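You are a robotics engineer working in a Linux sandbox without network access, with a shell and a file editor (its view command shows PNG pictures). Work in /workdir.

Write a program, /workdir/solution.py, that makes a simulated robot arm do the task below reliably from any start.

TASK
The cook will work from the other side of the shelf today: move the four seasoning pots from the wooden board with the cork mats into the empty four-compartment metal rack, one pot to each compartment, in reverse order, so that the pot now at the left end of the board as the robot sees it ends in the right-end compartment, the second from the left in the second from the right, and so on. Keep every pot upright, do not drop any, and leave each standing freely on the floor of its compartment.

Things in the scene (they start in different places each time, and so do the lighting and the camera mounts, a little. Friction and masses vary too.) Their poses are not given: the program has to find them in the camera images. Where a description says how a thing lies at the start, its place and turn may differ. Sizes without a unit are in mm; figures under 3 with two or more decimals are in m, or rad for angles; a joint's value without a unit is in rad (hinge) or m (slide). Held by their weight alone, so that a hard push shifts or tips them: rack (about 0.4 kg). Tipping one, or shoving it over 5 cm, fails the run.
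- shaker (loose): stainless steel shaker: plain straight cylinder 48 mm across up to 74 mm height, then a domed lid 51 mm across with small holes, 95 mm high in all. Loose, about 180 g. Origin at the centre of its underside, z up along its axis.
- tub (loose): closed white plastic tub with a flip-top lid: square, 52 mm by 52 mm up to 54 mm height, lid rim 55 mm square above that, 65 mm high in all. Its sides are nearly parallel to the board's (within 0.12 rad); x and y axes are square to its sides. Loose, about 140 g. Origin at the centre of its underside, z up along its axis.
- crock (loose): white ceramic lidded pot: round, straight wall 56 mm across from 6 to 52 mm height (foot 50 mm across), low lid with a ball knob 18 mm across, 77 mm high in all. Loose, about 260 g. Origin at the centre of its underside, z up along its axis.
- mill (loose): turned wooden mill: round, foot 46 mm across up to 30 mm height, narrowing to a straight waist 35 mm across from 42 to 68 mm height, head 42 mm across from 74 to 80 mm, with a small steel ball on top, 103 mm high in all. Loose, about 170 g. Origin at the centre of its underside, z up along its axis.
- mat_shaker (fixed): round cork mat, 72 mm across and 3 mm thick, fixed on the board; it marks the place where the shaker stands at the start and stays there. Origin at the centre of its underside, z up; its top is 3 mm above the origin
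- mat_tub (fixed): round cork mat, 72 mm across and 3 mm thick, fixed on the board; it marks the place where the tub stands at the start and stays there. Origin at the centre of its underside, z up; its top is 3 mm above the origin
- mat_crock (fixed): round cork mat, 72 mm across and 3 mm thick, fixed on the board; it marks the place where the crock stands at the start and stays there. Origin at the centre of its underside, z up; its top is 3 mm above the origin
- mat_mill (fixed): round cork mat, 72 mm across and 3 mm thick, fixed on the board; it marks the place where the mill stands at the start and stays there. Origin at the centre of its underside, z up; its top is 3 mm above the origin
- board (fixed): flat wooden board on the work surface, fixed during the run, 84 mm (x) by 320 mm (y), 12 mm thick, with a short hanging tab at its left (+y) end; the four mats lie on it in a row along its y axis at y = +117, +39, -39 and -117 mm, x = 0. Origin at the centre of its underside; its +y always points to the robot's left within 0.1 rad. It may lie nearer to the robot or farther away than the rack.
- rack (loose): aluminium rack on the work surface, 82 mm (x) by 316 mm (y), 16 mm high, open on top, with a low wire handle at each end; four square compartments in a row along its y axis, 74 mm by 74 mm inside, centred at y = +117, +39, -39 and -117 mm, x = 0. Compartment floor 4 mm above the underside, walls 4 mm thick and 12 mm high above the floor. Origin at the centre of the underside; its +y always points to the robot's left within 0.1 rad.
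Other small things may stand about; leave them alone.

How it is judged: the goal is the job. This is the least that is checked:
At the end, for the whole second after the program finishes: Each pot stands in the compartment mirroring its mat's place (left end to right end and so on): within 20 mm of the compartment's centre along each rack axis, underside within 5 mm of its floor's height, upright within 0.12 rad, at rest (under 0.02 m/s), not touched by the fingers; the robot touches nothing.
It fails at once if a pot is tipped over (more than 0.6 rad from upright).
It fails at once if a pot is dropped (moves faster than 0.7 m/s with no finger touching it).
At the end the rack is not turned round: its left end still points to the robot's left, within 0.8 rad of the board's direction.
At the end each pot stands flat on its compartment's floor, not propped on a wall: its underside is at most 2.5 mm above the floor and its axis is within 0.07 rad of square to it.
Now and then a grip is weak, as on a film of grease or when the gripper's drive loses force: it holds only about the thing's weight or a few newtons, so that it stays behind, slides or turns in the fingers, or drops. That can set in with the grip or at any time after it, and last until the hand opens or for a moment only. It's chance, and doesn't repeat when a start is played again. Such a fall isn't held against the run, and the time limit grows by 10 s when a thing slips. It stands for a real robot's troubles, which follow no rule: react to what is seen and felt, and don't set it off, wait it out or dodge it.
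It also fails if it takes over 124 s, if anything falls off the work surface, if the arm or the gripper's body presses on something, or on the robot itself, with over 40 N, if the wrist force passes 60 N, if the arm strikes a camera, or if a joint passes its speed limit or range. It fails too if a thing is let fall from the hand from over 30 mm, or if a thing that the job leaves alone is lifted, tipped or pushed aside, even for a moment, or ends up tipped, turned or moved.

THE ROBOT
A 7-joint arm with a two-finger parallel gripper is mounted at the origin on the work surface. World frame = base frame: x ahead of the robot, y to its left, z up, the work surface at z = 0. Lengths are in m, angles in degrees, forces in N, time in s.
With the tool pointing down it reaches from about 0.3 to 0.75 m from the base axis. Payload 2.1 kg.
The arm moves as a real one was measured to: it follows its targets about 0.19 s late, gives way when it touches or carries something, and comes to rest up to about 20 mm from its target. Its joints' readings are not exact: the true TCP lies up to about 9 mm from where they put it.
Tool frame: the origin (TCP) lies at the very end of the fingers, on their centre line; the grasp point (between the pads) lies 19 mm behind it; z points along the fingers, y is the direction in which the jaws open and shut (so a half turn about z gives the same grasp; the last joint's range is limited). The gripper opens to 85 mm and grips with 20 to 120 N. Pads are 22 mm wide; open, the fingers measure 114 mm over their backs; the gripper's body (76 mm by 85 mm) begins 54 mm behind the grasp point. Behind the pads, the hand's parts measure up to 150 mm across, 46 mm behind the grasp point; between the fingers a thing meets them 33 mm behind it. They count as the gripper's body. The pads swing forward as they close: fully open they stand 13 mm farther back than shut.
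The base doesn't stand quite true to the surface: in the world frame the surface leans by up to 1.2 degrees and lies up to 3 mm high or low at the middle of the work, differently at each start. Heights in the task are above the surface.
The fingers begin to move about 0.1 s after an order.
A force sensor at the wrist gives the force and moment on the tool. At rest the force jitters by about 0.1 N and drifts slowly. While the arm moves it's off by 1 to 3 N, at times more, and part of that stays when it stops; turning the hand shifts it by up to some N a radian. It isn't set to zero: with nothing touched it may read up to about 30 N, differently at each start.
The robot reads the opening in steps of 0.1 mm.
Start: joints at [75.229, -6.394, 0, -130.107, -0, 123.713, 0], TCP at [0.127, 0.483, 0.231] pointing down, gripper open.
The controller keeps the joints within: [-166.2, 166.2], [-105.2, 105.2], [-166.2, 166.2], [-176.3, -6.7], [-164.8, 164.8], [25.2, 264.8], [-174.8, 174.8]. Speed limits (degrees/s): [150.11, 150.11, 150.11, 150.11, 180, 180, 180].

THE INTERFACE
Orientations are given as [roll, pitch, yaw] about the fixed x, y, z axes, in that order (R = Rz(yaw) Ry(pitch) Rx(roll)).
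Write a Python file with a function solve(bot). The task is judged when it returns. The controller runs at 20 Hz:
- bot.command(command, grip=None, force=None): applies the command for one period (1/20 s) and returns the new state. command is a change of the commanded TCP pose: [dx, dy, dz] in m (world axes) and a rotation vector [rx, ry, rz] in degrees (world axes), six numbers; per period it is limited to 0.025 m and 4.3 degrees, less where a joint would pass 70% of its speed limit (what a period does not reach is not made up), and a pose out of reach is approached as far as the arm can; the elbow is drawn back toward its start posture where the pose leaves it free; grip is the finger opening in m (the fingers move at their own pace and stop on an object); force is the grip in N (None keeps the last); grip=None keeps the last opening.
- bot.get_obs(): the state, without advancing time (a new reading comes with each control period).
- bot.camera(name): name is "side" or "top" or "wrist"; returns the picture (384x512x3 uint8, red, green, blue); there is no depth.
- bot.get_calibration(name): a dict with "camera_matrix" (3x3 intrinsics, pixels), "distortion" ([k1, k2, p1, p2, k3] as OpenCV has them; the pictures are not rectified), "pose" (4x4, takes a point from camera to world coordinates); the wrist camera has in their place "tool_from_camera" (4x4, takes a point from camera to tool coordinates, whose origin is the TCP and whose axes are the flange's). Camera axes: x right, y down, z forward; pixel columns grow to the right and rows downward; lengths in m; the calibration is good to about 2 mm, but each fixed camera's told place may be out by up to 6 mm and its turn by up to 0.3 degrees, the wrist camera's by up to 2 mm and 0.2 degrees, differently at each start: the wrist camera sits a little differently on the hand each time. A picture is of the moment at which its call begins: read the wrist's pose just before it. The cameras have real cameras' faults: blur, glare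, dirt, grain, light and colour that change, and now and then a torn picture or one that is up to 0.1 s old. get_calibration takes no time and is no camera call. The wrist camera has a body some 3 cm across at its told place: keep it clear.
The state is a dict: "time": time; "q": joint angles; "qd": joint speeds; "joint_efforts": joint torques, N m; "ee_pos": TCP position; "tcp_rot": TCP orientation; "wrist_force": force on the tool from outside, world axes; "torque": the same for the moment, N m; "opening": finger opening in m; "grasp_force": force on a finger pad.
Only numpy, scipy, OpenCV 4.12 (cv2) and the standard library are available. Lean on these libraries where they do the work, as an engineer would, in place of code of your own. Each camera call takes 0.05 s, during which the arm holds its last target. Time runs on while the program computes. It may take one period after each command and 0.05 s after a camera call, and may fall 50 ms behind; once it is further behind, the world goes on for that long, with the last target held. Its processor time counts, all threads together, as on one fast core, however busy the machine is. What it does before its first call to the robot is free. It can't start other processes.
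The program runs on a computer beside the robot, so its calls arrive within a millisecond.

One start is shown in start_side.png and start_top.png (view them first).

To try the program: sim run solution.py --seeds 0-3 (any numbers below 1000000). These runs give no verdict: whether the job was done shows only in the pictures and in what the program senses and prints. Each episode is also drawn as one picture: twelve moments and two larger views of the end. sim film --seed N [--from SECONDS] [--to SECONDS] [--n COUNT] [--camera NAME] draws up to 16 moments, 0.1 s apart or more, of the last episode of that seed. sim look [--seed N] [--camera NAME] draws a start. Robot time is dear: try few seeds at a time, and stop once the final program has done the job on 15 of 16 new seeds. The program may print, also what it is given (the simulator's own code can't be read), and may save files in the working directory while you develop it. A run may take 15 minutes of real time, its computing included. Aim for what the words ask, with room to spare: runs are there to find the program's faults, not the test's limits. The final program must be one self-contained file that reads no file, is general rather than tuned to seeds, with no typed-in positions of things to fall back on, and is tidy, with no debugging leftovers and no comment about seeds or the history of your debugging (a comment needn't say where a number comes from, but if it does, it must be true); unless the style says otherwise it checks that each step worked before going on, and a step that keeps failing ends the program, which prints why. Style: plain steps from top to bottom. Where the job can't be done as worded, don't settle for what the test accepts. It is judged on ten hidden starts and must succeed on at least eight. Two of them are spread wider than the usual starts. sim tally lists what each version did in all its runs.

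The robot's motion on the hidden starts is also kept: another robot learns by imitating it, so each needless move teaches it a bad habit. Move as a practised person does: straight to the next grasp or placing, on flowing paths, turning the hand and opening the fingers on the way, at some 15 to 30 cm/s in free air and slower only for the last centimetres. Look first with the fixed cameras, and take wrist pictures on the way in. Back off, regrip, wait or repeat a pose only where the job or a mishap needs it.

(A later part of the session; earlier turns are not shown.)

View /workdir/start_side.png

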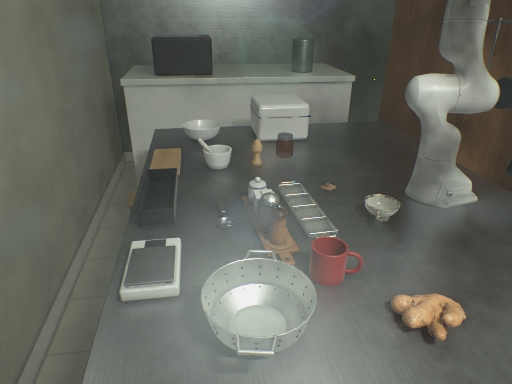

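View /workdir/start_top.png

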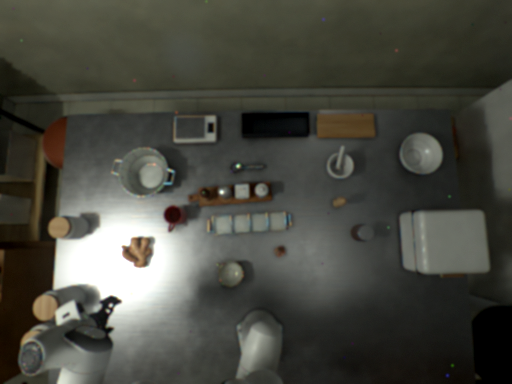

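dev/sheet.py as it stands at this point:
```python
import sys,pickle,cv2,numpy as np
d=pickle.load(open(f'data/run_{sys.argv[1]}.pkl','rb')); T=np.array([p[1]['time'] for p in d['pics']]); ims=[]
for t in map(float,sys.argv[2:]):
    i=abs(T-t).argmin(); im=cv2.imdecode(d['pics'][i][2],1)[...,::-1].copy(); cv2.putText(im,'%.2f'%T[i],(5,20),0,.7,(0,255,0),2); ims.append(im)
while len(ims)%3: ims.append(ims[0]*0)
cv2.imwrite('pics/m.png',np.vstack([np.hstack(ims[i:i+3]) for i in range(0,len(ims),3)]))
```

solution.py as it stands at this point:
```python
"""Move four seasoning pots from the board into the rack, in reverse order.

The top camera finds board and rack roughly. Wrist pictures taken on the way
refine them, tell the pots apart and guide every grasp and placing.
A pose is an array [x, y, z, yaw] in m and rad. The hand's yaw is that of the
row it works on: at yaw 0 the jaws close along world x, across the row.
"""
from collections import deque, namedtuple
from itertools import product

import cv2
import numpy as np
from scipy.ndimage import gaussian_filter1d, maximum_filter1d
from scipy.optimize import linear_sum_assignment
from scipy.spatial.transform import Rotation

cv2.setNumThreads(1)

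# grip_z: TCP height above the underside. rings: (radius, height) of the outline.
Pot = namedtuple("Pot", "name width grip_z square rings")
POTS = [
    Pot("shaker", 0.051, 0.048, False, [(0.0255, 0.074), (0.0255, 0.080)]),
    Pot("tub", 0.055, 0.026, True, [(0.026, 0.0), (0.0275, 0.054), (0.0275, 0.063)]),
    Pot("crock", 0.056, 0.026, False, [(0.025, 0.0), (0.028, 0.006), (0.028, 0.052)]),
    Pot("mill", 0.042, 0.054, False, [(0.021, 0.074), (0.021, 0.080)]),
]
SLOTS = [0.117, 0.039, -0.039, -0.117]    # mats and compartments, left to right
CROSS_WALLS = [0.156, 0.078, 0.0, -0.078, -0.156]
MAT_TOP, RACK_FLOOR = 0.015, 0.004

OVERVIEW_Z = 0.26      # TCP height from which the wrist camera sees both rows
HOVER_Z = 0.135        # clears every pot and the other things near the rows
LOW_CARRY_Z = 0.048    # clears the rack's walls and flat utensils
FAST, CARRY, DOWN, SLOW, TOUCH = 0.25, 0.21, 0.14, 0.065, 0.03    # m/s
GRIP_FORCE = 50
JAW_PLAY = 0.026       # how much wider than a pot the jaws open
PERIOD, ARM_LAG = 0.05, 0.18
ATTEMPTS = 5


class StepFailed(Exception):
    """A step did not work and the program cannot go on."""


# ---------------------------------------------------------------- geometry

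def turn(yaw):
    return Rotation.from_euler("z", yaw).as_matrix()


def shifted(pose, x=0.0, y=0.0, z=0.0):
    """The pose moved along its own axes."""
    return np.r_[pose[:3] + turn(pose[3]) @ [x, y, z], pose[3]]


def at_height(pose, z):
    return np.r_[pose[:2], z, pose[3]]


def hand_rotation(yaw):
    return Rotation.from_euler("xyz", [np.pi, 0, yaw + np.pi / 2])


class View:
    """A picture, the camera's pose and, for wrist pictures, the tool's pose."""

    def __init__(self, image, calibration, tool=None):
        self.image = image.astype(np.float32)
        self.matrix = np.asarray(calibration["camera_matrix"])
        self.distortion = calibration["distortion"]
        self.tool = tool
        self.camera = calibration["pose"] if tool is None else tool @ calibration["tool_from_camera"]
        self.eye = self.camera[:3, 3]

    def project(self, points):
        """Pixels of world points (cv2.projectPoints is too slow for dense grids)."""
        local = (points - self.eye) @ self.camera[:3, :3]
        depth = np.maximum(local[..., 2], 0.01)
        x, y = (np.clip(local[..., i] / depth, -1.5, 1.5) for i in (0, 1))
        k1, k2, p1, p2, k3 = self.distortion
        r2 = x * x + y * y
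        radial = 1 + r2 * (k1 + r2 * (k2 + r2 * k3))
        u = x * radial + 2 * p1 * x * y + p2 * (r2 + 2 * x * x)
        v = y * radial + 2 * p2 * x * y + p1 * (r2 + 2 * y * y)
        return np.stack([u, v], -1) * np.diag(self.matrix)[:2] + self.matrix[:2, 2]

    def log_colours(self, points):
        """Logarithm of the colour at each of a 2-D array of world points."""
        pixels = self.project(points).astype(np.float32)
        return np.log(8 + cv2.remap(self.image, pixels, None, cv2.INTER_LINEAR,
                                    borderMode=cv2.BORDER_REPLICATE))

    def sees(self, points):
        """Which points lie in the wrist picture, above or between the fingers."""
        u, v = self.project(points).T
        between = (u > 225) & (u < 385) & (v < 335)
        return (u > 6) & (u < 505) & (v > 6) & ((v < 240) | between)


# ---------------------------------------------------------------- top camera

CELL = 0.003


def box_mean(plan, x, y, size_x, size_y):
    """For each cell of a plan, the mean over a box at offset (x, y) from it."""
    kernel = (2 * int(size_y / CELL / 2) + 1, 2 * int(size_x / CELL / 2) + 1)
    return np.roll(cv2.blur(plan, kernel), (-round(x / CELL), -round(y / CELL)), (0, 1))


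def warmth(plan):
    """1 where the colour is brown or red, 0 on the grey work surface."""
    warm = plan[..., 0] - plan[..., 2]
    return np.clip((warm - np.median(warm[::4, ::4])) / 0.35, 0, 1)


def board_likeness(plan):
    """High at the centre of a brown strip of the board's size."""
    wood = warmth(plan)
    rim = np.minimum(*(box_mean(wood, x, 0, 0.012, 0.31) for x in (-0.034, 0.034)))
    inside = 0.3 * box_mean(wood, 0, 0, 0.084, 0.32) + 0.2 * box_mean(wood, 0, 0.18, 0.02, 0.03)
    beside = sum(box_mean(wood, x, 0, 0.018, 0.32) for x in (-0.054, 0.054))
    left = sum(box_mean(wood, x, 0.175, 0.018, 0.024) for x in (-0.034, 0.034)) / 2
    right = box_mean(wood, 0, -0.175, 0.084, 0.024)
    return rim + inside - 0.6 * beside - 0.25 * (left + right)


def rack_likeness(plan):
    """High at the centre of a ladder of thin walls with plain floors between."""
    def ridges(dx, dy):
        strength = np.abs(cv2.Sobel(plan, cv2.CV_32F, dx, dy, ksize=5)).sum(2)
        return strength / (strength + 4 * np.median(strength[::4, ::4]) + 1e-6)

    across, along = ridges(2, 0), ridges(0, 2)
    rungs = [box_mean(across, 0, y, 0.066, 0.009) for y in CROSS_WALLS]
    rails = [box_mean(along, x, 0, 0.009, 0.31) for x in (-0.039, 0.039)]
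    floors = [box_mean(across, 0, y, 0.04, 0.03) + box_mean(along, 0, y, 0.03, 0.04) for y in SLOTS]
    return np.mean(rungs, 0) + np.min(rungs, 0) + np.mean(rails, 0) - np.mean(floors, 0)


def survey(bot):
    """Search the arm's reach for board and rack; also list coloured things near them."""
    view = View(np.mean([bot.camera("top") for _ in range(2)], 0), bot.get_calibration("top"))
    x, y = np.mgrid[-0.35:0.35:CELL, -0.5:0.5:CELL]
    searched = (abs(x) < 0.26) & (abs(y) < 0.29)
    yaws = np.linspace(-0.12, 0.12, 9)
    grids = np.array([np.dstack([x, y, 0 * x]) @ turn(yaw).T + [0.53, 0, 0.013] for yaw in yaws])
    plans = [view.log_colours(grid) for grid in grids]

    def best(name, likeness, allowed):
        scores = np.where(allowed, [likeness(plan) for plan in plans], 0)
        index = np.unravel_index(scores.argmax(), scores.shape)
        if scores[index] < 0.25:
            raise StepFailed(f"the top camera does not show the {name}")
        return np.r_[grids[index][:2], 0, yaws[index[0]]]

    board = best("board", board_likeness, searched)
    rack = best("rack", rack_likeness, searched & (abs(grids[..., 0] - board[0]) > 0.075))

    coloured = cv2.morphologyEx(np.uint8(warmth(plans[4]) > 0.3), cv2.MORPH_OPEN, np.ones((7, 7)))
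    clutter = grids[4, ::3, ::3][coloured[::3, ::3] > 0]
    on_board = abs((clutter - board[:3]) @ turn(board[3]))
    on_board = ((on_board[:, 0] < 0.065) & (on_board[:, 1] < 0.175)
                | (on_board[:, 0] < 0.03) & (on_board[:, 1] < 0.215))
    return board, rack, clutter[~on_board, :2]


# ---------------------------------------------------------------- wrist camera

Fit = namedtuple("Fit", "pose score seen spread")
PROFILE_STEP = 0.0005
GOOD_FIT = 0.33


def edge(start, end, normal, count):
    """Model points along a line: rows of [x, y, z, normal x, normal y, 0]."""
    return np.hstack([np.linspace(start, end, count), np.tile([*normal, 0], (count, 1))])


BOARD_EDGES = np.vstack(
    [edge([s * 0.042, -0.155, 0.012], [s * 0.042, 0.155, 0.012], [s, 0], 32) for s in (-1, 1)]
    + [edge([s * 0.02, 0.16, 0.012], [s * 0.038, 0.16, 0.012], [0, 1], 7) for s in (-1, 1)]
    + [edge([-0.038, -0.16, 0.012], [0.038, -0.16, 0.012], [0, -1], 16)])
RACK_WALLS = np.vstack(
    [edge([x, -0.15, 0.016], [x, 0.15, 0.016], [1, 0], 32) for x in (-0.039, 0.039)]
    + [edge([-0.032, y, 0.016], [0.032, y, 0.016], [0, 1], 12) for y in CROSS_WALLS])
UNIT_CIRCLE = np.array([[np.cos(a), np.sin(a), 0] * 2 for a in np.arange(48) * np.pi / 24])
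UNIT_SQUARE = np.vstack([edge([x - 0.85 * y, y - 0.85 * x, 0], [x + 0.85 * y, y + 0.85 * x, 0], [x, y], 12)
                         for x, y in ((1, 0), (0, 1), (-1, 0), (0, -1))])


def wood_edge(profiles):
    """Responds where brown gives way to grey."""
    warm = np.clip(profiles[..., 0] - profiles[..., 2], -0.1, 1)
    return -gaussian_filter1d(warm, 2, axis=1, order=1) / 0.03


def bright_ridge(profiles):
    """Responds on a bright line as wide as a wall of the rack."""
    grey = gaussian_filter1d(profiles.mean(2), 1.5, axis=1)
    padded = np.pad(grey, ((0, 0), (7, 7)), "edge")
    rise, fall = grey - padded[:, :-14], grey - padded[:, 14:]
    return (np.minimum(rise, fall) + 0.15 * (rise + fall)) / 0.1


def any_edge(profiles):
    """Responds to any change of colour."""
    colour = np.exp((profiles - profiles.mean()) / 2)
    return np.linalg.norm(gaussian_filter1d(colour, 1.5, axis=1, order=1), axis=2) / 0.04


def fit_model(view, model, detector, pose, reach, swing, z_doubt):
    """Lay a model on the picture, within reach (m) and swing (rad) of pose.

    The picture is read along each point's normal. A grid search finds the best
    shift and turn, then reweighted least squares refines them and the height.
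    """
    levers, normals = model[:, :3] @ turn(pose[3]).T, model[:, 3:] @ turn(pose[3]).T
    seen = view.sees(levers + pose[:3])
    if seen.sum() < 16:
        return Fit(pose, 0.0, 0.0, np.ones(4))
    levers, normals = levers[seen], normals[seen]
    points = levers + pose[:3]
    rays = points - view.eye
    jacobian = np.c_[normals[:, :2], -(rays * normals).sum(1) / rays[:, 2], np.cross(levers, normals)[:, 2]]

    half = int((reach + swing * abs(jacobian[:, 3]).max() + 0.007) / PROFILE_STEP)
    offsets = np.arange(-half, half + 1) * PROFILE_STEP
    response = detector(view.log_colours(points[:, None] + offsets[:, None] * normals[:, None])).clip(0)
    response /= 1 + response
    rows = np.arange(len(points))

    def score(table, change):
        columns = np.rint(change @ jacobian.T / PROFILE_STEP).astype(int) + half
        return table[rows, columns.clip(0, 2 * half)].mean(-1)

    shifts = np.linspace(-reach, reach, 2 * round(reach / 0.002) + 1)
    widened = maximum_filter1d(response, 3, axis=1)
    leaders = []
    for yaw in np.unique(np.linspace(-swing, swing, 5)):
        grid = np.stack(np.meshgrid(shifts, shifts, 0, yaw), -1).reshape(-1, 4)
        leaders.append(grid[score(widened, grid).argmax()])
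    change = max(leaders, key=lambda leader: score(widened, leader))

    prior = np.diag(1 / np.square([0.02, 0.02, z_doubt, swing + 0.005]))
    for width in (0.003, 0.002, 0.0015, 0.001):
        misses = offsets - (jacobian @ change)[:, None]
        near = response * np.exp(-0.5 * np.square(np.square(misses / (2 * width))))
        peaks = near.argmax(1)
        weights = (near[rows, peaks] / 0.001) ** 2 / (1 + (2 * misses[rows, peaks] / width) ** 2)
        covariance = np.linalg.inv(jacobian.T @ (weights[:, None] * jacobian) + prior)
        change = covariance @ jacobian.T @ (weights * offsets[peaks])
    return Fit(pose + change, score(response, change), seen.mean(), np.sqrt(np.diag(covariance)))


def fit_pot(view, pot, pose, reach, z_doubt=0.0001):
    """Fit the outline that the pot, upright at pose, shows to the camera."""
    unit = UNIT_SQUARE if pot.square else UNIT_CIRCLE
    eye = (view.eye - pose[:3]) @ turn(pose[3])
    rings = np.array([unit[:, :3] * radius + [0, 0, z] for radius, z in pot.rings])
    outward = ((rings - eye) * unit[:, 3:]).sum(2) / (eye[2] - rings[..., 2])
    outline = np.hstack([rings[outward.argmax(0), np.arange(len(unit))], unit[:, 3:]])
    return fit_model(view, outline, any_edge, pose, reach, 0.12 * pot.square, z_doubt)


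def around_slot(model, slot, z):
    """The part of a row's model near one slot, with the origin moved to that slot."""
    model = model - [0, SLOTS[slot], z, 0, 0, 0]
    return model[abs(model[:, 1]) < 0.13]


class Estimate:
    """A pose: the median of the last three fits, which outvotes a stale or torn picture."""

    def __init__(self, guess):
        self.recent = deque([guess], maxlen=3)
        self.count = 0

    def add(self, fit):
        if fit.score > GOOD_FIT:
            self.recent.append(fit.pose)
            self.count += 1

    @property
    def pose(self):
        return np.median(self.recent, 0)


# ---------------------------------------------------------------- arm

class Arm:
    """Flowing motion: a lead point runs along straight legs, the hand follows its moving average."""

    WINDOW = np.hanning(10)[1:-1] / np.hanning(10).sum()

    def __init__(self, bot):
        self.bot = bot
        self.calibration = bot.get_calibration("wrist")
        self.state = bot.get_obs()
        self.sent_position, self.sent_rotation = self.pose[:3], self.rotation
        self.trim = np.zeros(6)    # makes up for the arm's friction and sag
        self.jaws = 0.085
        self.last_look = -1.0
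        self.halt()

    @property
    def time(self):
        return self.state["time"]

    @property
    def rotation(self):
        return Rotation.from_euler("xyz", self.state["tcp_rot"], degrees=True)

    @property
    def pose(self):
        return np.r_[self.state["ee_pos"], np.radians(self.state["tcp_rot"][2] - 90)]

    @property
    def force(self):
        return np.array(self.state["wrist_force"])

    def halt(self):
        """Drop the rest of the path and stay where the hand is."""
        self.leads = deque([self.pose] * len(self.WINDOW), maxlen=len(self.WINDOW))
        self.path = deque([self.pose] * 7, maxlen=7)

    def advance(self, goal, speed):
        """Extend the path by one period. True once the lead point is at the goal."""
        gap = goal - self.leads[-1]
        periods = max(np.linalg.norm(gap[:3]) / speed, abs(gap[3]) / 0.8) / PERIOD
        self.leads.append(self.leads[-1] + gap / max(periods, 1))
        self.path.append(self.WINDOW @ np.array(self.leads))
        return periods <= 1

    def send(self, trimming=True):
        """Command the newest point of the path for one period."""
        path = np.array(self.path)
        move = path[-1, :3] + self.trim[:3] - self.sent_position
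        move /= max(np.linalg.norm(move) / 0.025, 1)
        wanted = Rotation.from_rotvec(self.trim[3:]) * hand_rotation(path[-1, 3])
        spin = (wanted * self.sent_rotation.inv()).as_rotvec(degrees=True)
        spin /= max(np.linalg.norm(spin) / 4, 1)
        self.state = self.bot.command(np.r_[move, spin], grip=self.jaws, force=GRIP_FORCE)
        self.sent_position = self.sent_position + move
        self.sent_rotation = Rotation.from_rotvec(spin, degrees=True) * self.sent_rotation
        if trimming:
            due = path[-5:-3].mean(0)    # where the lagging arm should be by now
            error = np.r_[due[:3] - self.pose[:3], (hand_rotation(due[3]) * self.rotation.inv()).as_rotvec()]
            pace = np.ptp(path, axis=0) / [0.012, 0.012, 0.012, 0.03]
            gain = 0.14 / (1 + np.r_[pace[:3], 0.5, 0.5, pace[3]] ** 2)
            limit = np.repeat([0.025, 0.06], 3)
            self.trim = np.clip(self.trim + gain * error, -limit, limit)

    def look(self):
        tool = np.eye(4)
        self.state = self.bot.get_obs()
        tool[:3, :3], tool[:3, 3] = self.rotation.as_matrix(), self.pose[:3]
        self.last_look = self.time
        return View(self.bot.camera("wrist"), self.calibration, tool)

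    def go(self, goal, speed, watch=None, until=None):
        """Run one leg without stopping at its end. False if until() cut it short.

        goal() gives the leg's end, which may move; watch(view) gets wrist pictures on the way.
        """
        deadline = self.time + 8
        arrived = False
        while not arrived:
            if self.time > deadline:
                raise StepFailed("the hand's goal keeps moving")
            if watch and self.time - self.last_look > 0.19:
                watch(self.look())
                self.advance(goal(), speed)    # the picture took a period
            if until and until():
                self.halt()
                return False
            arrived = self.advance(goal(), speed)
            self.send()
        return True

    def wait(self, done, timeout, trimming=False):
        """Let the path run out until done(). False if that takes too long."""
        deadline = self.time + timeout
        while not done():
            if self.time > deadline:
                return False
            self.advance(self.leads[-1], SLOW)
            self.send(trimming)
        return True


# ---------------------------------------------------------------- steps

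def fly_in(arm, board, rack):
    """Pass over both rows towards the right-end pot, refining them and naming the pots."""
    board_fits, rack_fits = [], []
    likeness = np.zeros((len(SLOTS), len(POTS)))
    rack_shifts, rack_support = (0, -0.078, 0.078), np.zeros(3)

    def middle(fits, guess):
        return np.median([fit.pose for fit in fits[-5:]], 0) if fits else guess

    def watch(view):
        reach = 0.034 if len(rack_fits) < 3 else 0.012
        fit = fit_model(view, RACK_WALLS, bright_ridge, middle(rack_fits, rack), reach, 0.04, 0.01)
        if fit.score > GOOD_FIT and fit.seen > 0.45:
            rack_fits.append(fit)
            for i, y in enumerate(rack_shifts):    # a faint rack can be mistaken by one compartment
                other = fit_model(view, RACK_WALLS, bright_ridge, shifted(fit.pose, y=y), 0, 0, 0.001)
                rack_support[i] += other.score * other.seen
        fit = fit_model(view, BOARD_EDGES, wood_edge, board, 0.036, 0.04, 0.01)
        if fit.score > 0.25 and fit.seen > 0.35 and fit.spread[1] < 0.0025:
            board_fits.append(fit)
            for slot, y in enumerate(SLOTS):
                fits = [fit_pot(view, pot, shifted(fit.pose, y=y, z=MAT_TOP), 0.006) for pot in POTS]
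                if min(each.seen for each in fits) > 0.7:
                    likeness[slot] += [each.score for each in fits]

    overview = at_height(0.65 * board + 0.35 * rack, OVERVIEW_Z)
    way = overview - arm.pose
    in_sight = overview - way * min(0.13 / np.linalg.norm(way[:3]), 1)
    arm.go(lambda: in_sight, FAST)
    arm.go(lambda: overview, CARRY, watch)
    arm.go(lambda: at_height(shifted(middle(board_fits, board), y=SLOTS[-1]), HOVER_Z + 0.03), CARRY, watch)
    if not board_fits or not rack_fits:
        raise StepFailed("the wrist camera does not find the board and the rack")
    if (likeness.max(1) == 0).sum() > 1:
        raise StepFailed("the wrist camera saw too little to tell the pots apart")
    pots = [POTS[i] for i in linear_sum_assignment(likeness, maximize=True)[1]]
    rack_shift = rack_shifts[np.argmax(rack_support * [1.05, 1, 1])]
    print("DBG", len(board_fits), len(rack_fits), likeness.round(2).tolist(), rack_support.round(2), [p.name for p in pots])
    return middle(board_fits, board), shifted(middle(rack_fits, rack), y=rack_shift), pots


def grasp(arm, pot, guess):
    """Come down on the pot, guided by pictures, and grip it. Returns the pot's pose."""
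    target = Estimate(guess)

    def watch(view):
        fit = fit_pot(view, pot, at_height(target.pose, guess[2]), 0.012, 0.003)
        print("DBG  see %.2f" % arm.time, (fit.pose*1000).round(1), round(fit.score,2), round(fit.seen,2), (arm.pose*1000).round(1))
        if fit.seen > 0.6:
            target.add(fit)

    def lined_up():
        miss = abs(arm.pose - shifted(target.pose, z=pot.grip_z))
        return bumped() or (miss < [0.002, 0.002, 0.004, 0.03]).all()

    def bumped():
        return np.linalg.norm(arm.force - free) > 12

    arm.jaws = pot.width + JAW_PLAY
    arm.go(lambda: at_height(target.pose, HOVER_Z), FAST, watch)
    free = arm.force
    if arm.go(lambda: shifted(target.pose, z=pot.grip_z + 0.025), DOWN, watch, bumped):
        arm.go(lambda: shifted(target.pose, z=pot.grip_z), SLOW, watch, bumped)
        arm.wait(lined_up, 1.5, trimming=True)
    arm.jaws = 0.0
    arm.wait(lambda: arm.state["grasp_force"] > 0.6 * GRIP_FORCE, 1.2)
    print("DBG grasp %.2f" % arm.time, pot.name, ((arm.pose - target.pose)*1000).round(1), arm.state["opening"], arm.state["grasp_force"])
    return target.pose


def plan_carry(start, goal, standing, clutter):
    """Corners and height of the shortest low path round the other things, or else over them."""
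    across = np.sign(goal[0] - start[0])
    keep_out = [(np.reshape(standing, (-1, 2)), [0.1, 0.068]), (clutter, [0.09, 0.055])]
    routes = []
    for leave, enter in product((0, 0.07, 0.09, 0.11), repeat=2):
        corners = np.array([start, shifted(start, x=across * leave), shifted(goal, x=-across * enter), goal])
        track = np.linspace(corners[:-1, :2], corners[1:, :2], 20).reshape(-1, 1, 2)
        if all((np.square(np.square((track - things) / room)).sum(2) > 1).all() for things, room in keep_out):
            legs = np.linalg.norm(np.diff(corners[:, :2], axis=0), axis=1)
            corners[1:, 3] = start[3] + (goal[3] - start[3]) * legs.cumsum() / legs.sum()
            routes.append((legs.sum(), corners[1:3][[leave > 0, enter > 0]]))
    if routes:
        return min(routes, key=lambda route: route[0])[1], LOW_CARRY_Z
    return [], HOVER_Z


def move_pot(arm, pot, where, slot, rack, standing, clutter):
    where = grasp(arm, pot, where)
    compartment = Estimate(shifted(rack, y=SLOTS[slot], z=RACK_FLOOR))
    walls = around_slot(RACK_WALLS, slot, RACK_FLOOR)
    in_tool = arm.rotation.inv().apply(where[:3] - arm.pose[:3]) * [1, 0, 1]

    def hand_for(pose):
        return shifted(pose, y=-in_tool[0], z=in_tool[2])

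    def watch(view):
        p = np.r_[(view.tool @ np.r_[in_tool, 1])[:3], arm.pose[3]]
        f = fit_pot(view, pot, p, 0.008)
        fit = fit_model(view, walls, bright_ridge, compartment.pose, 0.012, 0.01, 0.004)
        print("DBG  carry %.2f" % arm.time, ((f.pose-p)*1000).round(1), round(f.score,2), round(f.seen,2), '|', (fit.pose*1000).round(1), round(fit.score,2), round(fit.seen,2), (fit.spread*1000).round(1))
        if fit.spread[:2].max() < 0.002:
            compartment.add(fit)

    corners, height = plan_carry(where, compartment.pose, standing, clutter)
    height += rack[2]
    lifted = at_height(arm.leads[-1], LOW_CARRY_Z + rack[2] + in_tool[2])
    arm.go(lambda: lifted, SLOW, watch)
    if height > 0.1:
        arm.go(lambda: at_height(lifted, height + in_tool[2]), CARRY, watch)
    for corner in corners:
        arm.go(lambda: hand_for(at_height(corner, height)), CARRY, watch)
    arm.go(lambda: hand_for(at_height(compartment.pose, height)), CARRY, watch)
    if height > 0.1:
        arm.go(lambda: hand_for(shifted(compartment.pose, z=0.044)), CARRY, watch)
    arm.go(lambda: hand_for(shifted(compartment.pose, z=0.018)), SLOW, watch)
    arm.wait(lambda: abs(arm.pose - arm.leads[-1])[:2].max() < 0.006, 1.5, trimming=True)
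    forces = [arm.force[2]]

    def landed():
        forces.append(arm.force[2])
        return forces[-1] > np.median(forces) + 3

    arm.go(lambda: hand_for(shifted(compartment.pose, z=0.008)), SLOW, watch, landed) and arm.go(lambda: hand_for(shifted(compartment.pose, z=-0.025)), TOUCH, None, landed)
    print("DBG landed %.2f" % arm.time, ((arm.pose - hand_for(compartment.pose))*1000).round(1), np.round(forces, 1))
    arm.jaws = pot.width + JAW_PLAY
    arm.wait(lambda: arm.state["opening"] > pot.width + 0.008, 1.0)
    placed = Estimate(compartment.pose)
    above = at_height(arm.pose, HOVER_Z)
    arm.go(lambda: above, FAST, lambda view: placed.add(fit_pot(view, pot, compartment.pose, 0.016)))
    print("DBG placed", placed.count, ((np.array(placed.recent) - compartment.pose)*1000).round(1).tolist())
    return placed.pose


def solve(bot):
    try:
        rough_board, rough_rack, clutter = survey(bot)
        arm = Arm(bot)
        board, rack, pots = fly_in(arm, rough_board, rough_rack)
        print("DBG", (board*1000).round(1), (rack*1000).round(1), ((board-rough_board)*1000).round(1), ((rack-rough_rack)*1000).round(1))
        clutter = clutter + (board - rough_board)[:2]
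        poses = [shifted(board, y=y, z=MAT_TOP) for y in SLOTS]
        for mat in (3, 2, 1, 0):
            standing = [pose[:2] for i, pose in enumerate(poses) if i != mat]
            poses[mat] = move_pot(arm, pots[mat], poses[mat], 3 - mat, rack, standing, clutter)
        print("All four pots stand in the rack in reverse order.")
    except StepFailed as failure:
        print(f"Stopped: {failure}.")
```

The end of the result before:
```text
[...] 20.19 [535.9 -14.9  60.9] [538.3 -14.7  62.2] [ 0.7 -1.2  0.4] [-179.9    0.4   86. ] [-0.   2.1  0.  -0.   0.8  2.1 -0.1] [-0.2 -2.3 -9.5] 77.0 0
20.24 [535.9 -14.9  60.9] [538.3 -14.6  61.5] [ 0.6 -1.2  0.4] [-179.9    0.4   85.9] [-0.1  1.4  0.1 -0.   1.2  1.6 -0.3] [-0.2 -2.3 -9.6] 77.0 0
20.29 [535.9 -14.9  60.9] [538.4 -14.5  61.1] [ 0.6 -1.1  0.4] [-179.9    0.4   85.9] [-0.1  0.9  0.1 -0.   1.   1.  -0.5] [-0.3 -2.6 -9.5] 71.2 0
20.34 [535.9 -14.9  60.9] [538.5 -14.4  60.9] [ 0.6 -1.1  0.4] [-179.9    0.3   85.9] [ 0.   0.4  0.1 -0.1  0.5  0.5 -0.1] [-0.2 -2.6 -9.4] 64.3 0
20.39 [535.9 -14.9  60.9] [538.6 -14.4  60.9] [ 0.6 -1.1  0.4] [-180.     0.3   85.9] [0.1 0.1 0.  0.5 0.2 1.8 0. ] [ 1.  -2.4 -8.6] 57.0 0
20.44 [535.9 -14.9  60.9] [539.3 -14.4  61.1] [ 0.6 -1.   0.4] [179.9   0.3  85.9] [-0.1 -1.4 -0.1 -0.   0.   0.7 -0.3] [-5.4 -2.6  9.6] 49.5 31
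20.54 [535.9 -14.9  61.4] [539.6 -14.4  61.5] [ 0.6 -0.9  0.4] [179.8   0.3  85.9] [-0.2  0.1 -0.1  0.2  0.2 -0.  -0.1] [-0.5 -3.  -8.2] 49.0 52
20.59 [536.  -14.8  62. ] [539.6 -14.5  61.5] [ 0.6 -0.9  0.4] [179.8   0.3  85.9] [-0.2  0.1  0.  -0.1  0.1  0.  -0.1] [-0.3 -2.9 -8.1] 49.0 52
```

```bash
cd /workdir; cat > dev/common.py <<'E'
import sys,pickle,time; sys.path.insert(0,'/workdir')
import solution as S
from solution import *
np.set_printoptions(precision=2,suppress=True,linewidth=220)
def views(name):
    d=pickle.load(open(f'/workdir/data/{name}.pkl','rb'));V=[]
    for n,o,im in d['pics']:
        if n=='top': continue
        if im.ndim<3: im=cv2.imdecode(im,1)
        T=np.eye(4);T[:3,:3]=Rotation.from_euler('xyz',o['tcp_rot'],degrees=True).as_matrix();T[:3,3]=o['ee_pos']
        v=View(im,d['cal']['wrist'],T);v.o=o;v.t=o['time'];V.append(v)
    return V
E
cat > dev/t_ring.py <<'E'
from common import *
A=views('probe_444');B=views('probe_626');C=views('run_84468')
bb=np.array([.641,.077,-.003,.095])
sets={0:[(A[4:13],[.4515,.1195,.017,0]),(B[4:12],shifted(bb,y=.117,z=.015))],2:[(A[3:12],[.46,.196,.018,0]),(B[4:13],shifted(bb,y=.039,z=.015))],
3:[(A[13:15],[.433,-.037,.013,0]),(B[5:14],shifted(bb,y=-.039,z=.015)),([v for v in C if 12.4<v.t<13.3],[.534,-.086,.010,0])],1:[(A[5:14],[.446,.044,.014,-.06]),(B[14:15],shifted(bb,y=-.117,z=.014)+[0,0,0,.07]),([v for v in C if 24.6<v.t<25.5],[.547,.072,.011,-.165])]}
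out=[]
for k in range(4):
    unit=UNIT_SQUARE if k==1 else UNIT_CIRCLE; acc=[];rs=np.arange(0,.04,.0005)
    for V,p in sets[k]:
        for v in V:
            f=fit_pot(v,POTS[k],np.array(p),.006)
            if f.seen<.9: continue
            u=unit[:,:3]@turn(f.pose[3]).T
            r=np.array([any_edge(v.log_colours(f.pose[:3]+[0,0,z]+u[:,None]*rs[:,None])) for z in np.arange(0,.11,.001)]);acc.append((r/(1+r)).mean(1))
    m=np.mean(acc,0);from scipy.ndimage import maximum_filter
    print(POTS[k].name,sorted([(round(float(m[i,j]),2),float(j/2),int(i)) for i,j in zip(*np.where(m==maximum_filter(m,(9,5))))])[::-1][:6])
E
python3 dev/t_ring.py
```

```text
shaker [(0.44, 26.5, 79), (0.31, 26.0, 19), (0.31, 25.5, 14), (0.28, 12.0, 75), (0.28, 11.0, 88), (0.27, 21.0, 105)]
tub [(0.57, 28.0, 62), (0.34, 30.5, 34), (0.27, 27.5, 9), (0.24, 21.5, 106), (0.23, 1.5, 28), (0.21, 15.0, 90)]
crock [(0.52, 26.5, 56), (0.34, 27.5, 3), (0.28, 9.5, 53), (0.25, 4.5, 48), (0.25, 2.0, 65), (0.24, 35.5, 3)]
mill [(0.64, 2.0, 105), (0.54, 21.0, 80), (0.32, 34.0, 49), (0.31, 33.5, 35), (0.3, 38.0, 14), (0.3, 24.5, 18)]
```

```bash
cd /workdir; python3 - <<'E'
s=open('solution.py').read()
a=s.index('# grip_z');b=s.index('SLOTS =')
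s=s[:a]+'''# grip_z: TCP height above the underside. rim, foot: (radius, height) of crisp outlines.
Pot = namedtuple("Pot", "name width grip_z square rim foot")
POTS = [
    Pot("shaker", 0.051, 0.048, False, (0.026, 0.079), None),
    Pot("tub", 0.055, 0.024, True, (0.0277, 0.062), (0.026, 0.001)),
    Pot("crock", 0.056, 0.026, False, (0.0265, 0.056), (0.0275, 0.004)),
    Pot("mill", 0.042, 0.053, False, (0.021, 0.080), None),
]
'''+s[b:]
a=s.index('    eye = (view.eye');b=s.index('    return fit_model(view, outline')
s=s[:a]+'''    radius, z = pot.rim
    outline = unit * [radius, radius, 0, 1, 1, 0] + [0, 0, z, 0, 0, 0]
    if pot.foot:
        radius, z = pot.foot
        eye = (view.eye - pose[:3]) @ turn(pose[3])
        facing = unit[unit[:, 3:] @ eye > radius + 0.08 * eye[2]]
        outline = np.vstack([outline, facing * [radius, radius, 0, 1, 1, 0] + [0, 0, z, 0, 0, 0]])
'''+s[b:]
a=s.index('def any_edge');b=s.index('def fit_model')
s=s[:a]+'''def any_edge(profiles):
    """Responds to a sharp change of colour that carries on along the outline."""
    colour = gaussian_filter1d(np.exp((profiles - profiles.mean()) / 2), 0.7, axis=0)
    change = np.linalg.norm(gaussian_filter1d(colour, 1.2, axis=1, order=1), axis=2)
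    return change / (0.012 + gaussian_filter1d(change, 8, axis=1))


'''+s[b:]
open('solution.py','w').write(s)
E
cat > dev/t_id.py <<'E'
from common import *
A=views('probe_444');B=views('probe_626');C=views('run_84468')
for V,b in((A[3:14],[.448,.078,0,-.09]),(B[3:15],[.641,.077,0,.095]),(C[:9],[.537,-.052,0,-.07])):
    L=np.zeros((4,4));n=np.zeros((4,1))
    for v in V:
        f=fit_model(v,BOARD_EDGES,wood_edge,np.array(b),.036,.04,.01)
        if f.spread[1]>.0025: continue
        for s,y in enumerate(SLOTS):
            F=[fit_pot(v,p,shifted(f.pose,y=y,z=MAT_TOP),.006) for p in POTS]
            if min(x.seen for x in F)>.7: L[s]+=[x.score for x in F];n[s]+=1
    print(np.c_[L/n,n])
for k,p,t0,t1 in((0,[.540,-.013,.0113,0],18.7,19.7),(0,[.697,-.034,.003,0],23.3,24.5),(2,[.7135,.121,.004,0],10.7,12),(3,[.705,.044,.004,0],17.7,18.8)):
    for v in C:
        if t0<v.t<t1: f=fit_pot(v,POTS[k],np.array(p),.016);print(k,'%.2f'%v.t,(f.pose-p)*1000,'%.2f %.2f'%(f.score,f.seen),'   empty %.2f'%fit_pot(v,POTS[k],shifted(np.array(p),y=-.078),.016).score)
def hp(v):
    g=np.log(v.image[150:340,235:395].mean(2)+20);return np.clip(cv2.GaussianBlur(g,(0,0),1.2)-cv2.GaussianBlur(g,(0,0),4),-.06,.06)
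for t0,t1 in((6,10),(14.3,17),(20.4,22.5),(26.4,30)):
    V=[v for v in C if t0<v.t<t1];T=hp(V[0])[80:182,35:120];r=[]
    for v in V:
        _,m,_,l=cv2.minMaxLoc(cv2.matchTemplate(hp(v),T,cv2.TM_CCOEFF_NORMED));r.append((round(m,2),l[0]-35,l[1]-80))
    print(r)
E
python3 dev/t_id.py
```

```text
[[ 0.39  0.36  0.53  0.32 10.  ]
 [ 0.52  0.39  0.43  0.38  9.  ]
 [ 0.36  0.61  0.31  0.34  5.  ]
 [ 0.44  0.44  0.5   0.6   1.  ]]
[[0.44 0.37 0.37 0.39 9.  ]
 [0.46 0.37 0.57 0.38 8.  ]
 [0.38 0.38 0.39 0.65 3.  ]
 [0.42 0.61 0.35 0.37 1.  ]]
[[0.35 0.54 0.34 0.34 7.  ]
 [0.46 0.34 0.38 0.37 9.  ]
 [0.39 0.36 0.39 0.52 6.  ]
 [0.5  0.39 0.6  0.36 3.  ]]
0 18.79 [-13.26   4.53  -0.    -0.  ] 0.45 0.44    empty 0.00
0 18.99 [ 3.39  5.1  -0.   -0.  ] 0.38 1.00    empty 0.30
0 19.19 [ 3.14  6.11  0.   -0.  ] 0.42 1.00    empty 0.40
0 19.39 [2.91 6.98 0.   0.  ] 0.42 1.00    empty 0.43
0 19.59 [ 2.55  7.44 -0.   -0.  ] 0.40 1.00    empty 0.42
0 23.44 [-0.19  7.93 -0.    0.  ] 0.42 0.77    empty 0.46
0 23.64 [-0.81  8.18  0.    0.  ] 0.38 0.79    empty 0.46
0 23.84 [-0.68  9.13 -0.    0.  ] 0.39 0.77    empty 0.43
0 24.04 [ 2.59  8.33 -0.   -0.  ] 0.39 1.00    empty 0.42
0 24.24 [ 2.33  8.07 -0.   -0.  ] 0.40 1.00    empty 0.37
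0 24.44 [-0.65  5.94  0.    0.  ] 0.42 1.00    empty 0.36
2 10.84 [ 2.83  1.24 -0.   -0.  ] 0.52 0.74    empty 0.47
2 11.04 [ 2.63  1.38  0.   -0.  ] 0.52 0.76    empty 0.46
2 11.24 [ 2.77  1.27  0.   -0.  ] 0.51 0.87    empty 0.45
2 11.44 [ 3.79 -0.07 -0.    0.  ] 0.56 1.00    empty 0.40
2 11.64 [ 3.91 -1.67 -0.    0.  ] 0.60 1.00    empty 0.35
2 11.84 [ 4.27 -1.53 -0.    0.  ] 0.53 1.00    empty 0.36
3 17.79 [ 0.95 -0.76 -0.    0.  ] 0.60 1.00    empty 0.39
3 17.99 [ 1.19 -0.68 -0.    0.  ] 0.61 1.00    empty 0.39
3 18.19 [ 0.88 -0.86 -0.    0.  ] 0.54 1.00    empty 0.40
3 18.39 [ 1.85 -1.67 -0.   -0.  ] 0.59 1.00    empty 0.35
3 18.59 [ 0.82 -2.71 -0.   -0.  ] 0.54 1.00    empty 0.31
3 18.79 [ 2.68 -2.22 -0.    0.  ] 0.55 0.71    empty 0.33
[(1.0, 0, 0), (1.0, 0, 0), (0.99, 0, 0), (0.99, 0, 0), (0.98, 0, 0), (0.98, 0, 0), (0.98, 0, 0), (0.97, 0, 0), (0.97, 0, 0), (0.97, 0, 0), (0.96, 0, 0), (0.94, 0, 0), (0.92, 0, 0), (0.89, 0, 0), (0.87, -1, -1), (0.86, -1, -1), (0.84, -1, -1), (0.8, -1, -1), (0.76, -1, -1), (0.76, -1, -1)]
[(1.0, 0, 0), (0.98, 0, 0), (0.97, 0, 0), (0.91, 0, 0), (0.93, 0, 0), (0.98, 0, 0), (0.94, 0, 0), (0.85, 0, 0), (0.78, 0, 0), (0.77, 0, 0), (0.75, 0, 0), (0.78, 0, 0), (0.79, 0, 0)]
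[(1.0, 0, 0), (0.96, -1, 0), (0.96, -1, 0), (0.96, -1, 0), (0.95, -1, 0), (0.94, -1, 0), (0.91, -1, 0), (0.91, -1, -1), (0.81, -1, -1), (0.83, -1, -1), (0.83, -1, -1)]
[(1.0, 0, 0), (0.99, 0, 0), (0.99, 0, 0), (0.99, 0, 0), (0.99, 0, 0), (0.98, 0, 0), (0.98, 0, 0), (0.96, 0, 0), (0.96, 0, 0), (0.95, 0, 0), (0.93, 0, 0), (0.9, 0, -1), (0.87, 0, -1), (0.87, 0, -1), (0.86, 0, -1), (0.9, 0, -1), (0.93, 0, 0)]
```

```bash
cd /workdir; python3 - <<'E'
s=open('solution.py').read()
a=s.index('def wood_edge');b=s.index('def fit_model')
s=s[:a]+'''# A detector gets log colours indexed [track, model point, step along the normal, channel],
# for two parallel tracks 2 mm apart.

def wood_edge(tracks):
    """Responds where brown gives way to grey."""
    warm = np.clip(tracks[..., 0] - tracks[..., 2], -0.1, 1).mean(0)
    return -gaussian_filter1d(warm, 2, axis=1, order=1) / 0.03


def bright_ridge(tracks):
    """Responds on a bright line as wide as a wall of the rack."""
    grey = gaussian_filter1d(tracks[..., 1].mean(0), 1.5, axis=1)
    padded = np.pad(grey, ((0, 0), (7, 7)), "edge")
    rise, fall = grey - padded[:, :-14], grey - padded[:, 14:]
    return (np.minimum(rise, fall) + 0.15 * (rise + fall)) / 0.1


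def any_edge(tracks):
    """Responds to a sharp change of colour across the outline, but not along it."""
    colour = np.exp((tracks - tracks.mean()) / 2)
    across = np.linalg.norm(gaussian_filter1d(colour.mean(0), 1.2, axis=1, order=1), axis=2)
    along = np.linalg.norm(gaussian_filter1d(colour[0] - colour[1], 1.2, axis=1), axis=2) / 4
    return 2 * (across - 2.5 * along) / (0.008 + gaussian_filter1d(across, 8, axis=1))


'''+s[b:]
s=s.replace('''    response = detector(view.log_colours(points[:, None] + offsets[:, None] * normals[:, None])).clip(0)
''','''    lines = points[:, None] + offsets[:, None] * normals[:, None]
    aside = np.cross(normals, [0, 0, 0.001])[:, None]
    response = detector(np.array([view.log_colours(lines + aside), view.log_colours(lines - aside)])).clip(0)
''')
s=s.replace("local = (points - self.eye) @ self.camera[:3, :3]","local = np.float32(points - self.eye) @ np.float32(self.camera[:3, :3])").replace('self.distortion = calibration["distortion"]','self.distortion = np.float32(calibration["distortion"])').replace("np.asarray(calibration[","np.float32(calibration[").replace("self.project(points).astype(np.float32)","self.project(points)")
open('solution.py','w').write(s)
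E
python3 dev/t_id.py | head -34; sed -i 's/any_edge(v.log_colours(f.pose\[:3\]+\[0,0,z\]+u\[:,None\]\*rs\[:,None\]))/any_edge(np.array([v.log_colours(f.pose[:3]+[0,0,z]+u[:,None]*rs[:,None]+np.cross(unit[:,3:]@turn(f.pose[3]).T,[0,0,e])[:,None]) for e in(.001,-.001)]))/; s/(B\[4:12\],shifted(bb,y=.117,z=.015))/&,([v for v in C if 18.9<v.t<19.7],[.543,-.006,.011,0])/' dev/t_ring.py; python3 dev/t_ring.py
```

```text
[[ 0.31  0.24  0.57  0.25 10.  ]
 [ 0.54  0.28  0.37  0.31  9.  ]
 [ 0.22  0.66  0.17  0.18  5.  ]
 [ 0.32  0.44  0.38  0.53  1.  ]]
[[0.32 0.23 0.19 0.23 8.  ]
 [0.4  0.27 0.63 0.34 8.  ]
 [0.31 0.23 0.29 0.61 4.  ]
 [0.27 0.63 0.25 0.2  1.  ]]
[[0.21 0.56 0.19 0.19 7.  ]
 [0.39 0.24 0.28 0.31 9.  ]
 [0.29 0.3  0.27 0.52 6.  ]
 [0.44 0.26 0.62 0.3  3.  ]]
0 18.79 [ 3.11  3.75 -0.   -0.  ] 0.36 0.44    empty 0.00
0 18.99 [ 3.39  5.02 -0.   -0.  ] 0.31 1.00    empty 0.10
0 19.19 [ 3.6   6.57  0.   -0.  ] 0.32 1.00    empty 0.23
0 19.39 [ 2.78  6.47 -0.    0.  ] 0.31 1.00    empty 0.32
0 19.59 [2.66 7.76 0.   0.  ] 0.26 1.00    empty 0.29
0 23.44 [ 0.8   8.29 -0.    0.  ] 0.24 0.77    empty 0.34
0 23.64 [13.77 -1.87 -0.   -0.  ] 0.28 0.79    empty 0.31
0 23.84 [0.   7.83 0.   0.  ] 0.29 0.77    empty 0.28
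0 24.04 [2.2  8.55 0.   0.  ] 0.31 1.00    empty 0.28
0 24.24 [2.82 7.71 0.   0.  ] 0.28 1.00    empty 0.19
0 24.44 [ 1.67  5.77  0.   -0.  ] 0.27 1.00    empty 0.29
2 10.84 [ 4.31  1.17  0.   -0.  ] 0.53 0.74    empty 0.29
2 11.04 [ 3.06  1.31  0.   -0.  ] 0.56 0.76    empty 0.27
2 11.24 [ 4.15  0.79 -0.    0.  ] 0.46 0.87    empty 0.37
2 11.44 [ 4.03 -0.03 -0.    0.  ] 0.58 1.00    empty 0.25
2 11.64 [ 3.96 -1.63 -0.01  0.  ] 0.64 1.00    empty 0.21
2 11.84 [ 4.28 -1.52 -0.    0.  ] 0.53 1.00    empty 0.25
3 17.79 [ 0.93 -0.57 -0.   -0.  ] 0.47 1.00    empty 0.30
3 17.99 [ 1.06 -0.58 -0.    0.  ] 0.56 1.00    empty 0.25
3 18.19 [ 1.15 -0.66 -0.    0.  ] 0.41 1.00    empty 0.24
3 18.39 [ 2.22 -1.48 -0.   -0.  ] 0.52 1.00    empty 0.19
3 18.59 [ 0.9 -2.8 -0.  -0. ] 0.40 1.00    empty 0.18
shaker [(1314.91, 31.5, 11), (836.13, 29.5, 7), (572.21, 9.5, 74), (460.45, 13.5, 44), (458.95, 12.0, 94), (400.06, 17.0, 83)]
tub [(1589.33, 0.0, 16), (699.31, 12.5, 51), (342.77, 13.5, 43), (281.91, 1.5, 55), (208.61, 24.5, 77), (200.38, 38.5, 102)]
crock [(10279.99, 36.5, 109), (685.58, 18.5, 24), (685.46, 17.0, 48), (684.08, 17.0, 88), (543.02, 0.5, 58), (217.64, 5.0, 50)]
mill [(1135.12, 36.5, 37), (935.72, 25.0, 91), (567.72, 32.0, 96), (565.5, 0.0, 101), (369.27, 5.5, 99), (294.35, 28.5, 42)]
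```

```bash
cd /workdir; sed -i 's/;acc.append/.clip(0);acc.append/' dev/t_ring.py; python3 dev/t_ring.py; cat > dev/t_sh.py <<'E'
from common import *
A=views('probe_444');B=views('probe_626');C=views('run_84468');c=lambda t:min(C,key=lambda v:abs(v.t-t));out=[]
for v,p in[(A[11],[.4515,.1195,.017,0]),(A[12],[.4515,.1195,.017,0]),(B[11],[.6297,.1944,.013,0]),(B[4],[.6297,.1944,.013,0]),(c(19.19),[.543,-.006,.011,0]),(c(19.59),[.543,-.006,.011,0]),(c(24.04),[.699,-.026,.003,0]),(c(24.24),[.699,-.026,.003,0])]:
    f=fit_pot(v,POTS[0],np.array(p),.004);o=cv2.resize(np.uint8(v.image)[...,::-1],None,fx=3,fy=3,interpolation=cv2.INTER_CUBIC)
    for r,z in((.026,.079),(.019,.088)):
        for u in (v.project(UNIT_CIRCLE[::3,:3]*r+f.pose[:3]+[0,0,z])+.5)*3-.5: cv2.circle(o,tuple(np.round(u).astype(int)),1,(0,0,255),-1)
    x,y=(v.project(f.pose[:3]+[0,0,.07])*3).astype(int);out.append(o[y-220:y+200,x-200:x+200])
cv2.imwrite('pics/m.png',np.vstack([np.hstack(out[:4]),np.hstack(out[4:])]))
E
python3 dev/t_sh.py
```

View /workdir/pics/m.png

```text
shaker [(0.47, 26.0, 81), (0.25, 25.0, 9), (0.25, 21.0, 92), (0.19, 11.5, 74), (0.17, 13.5, 83), (0.17, 5.0, 54)]
tub [(0.71, 28.0, 62), (0.35, 30.5, 34), (0.31, 34.5, 48), (0.28, 15.5, 85), (0.27, 12.0, 94), (0.25, 26.5, 3)]
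crock [(0.61, 26.0, 57), (0.28, 28.5, 11), (0.28, 27.5, 6), (0.21, 10.5, 54), (0.16, 35.5, 4), (0.15, 17.0, 86)]
mill [(0.61, 20.5, 80), (0.34, 6.0, 101), (0.24, 2.0, 107), (0.2, 38.5, 10), (0.2, 24.0, 15), (0.19, 32.0, 52)]
```

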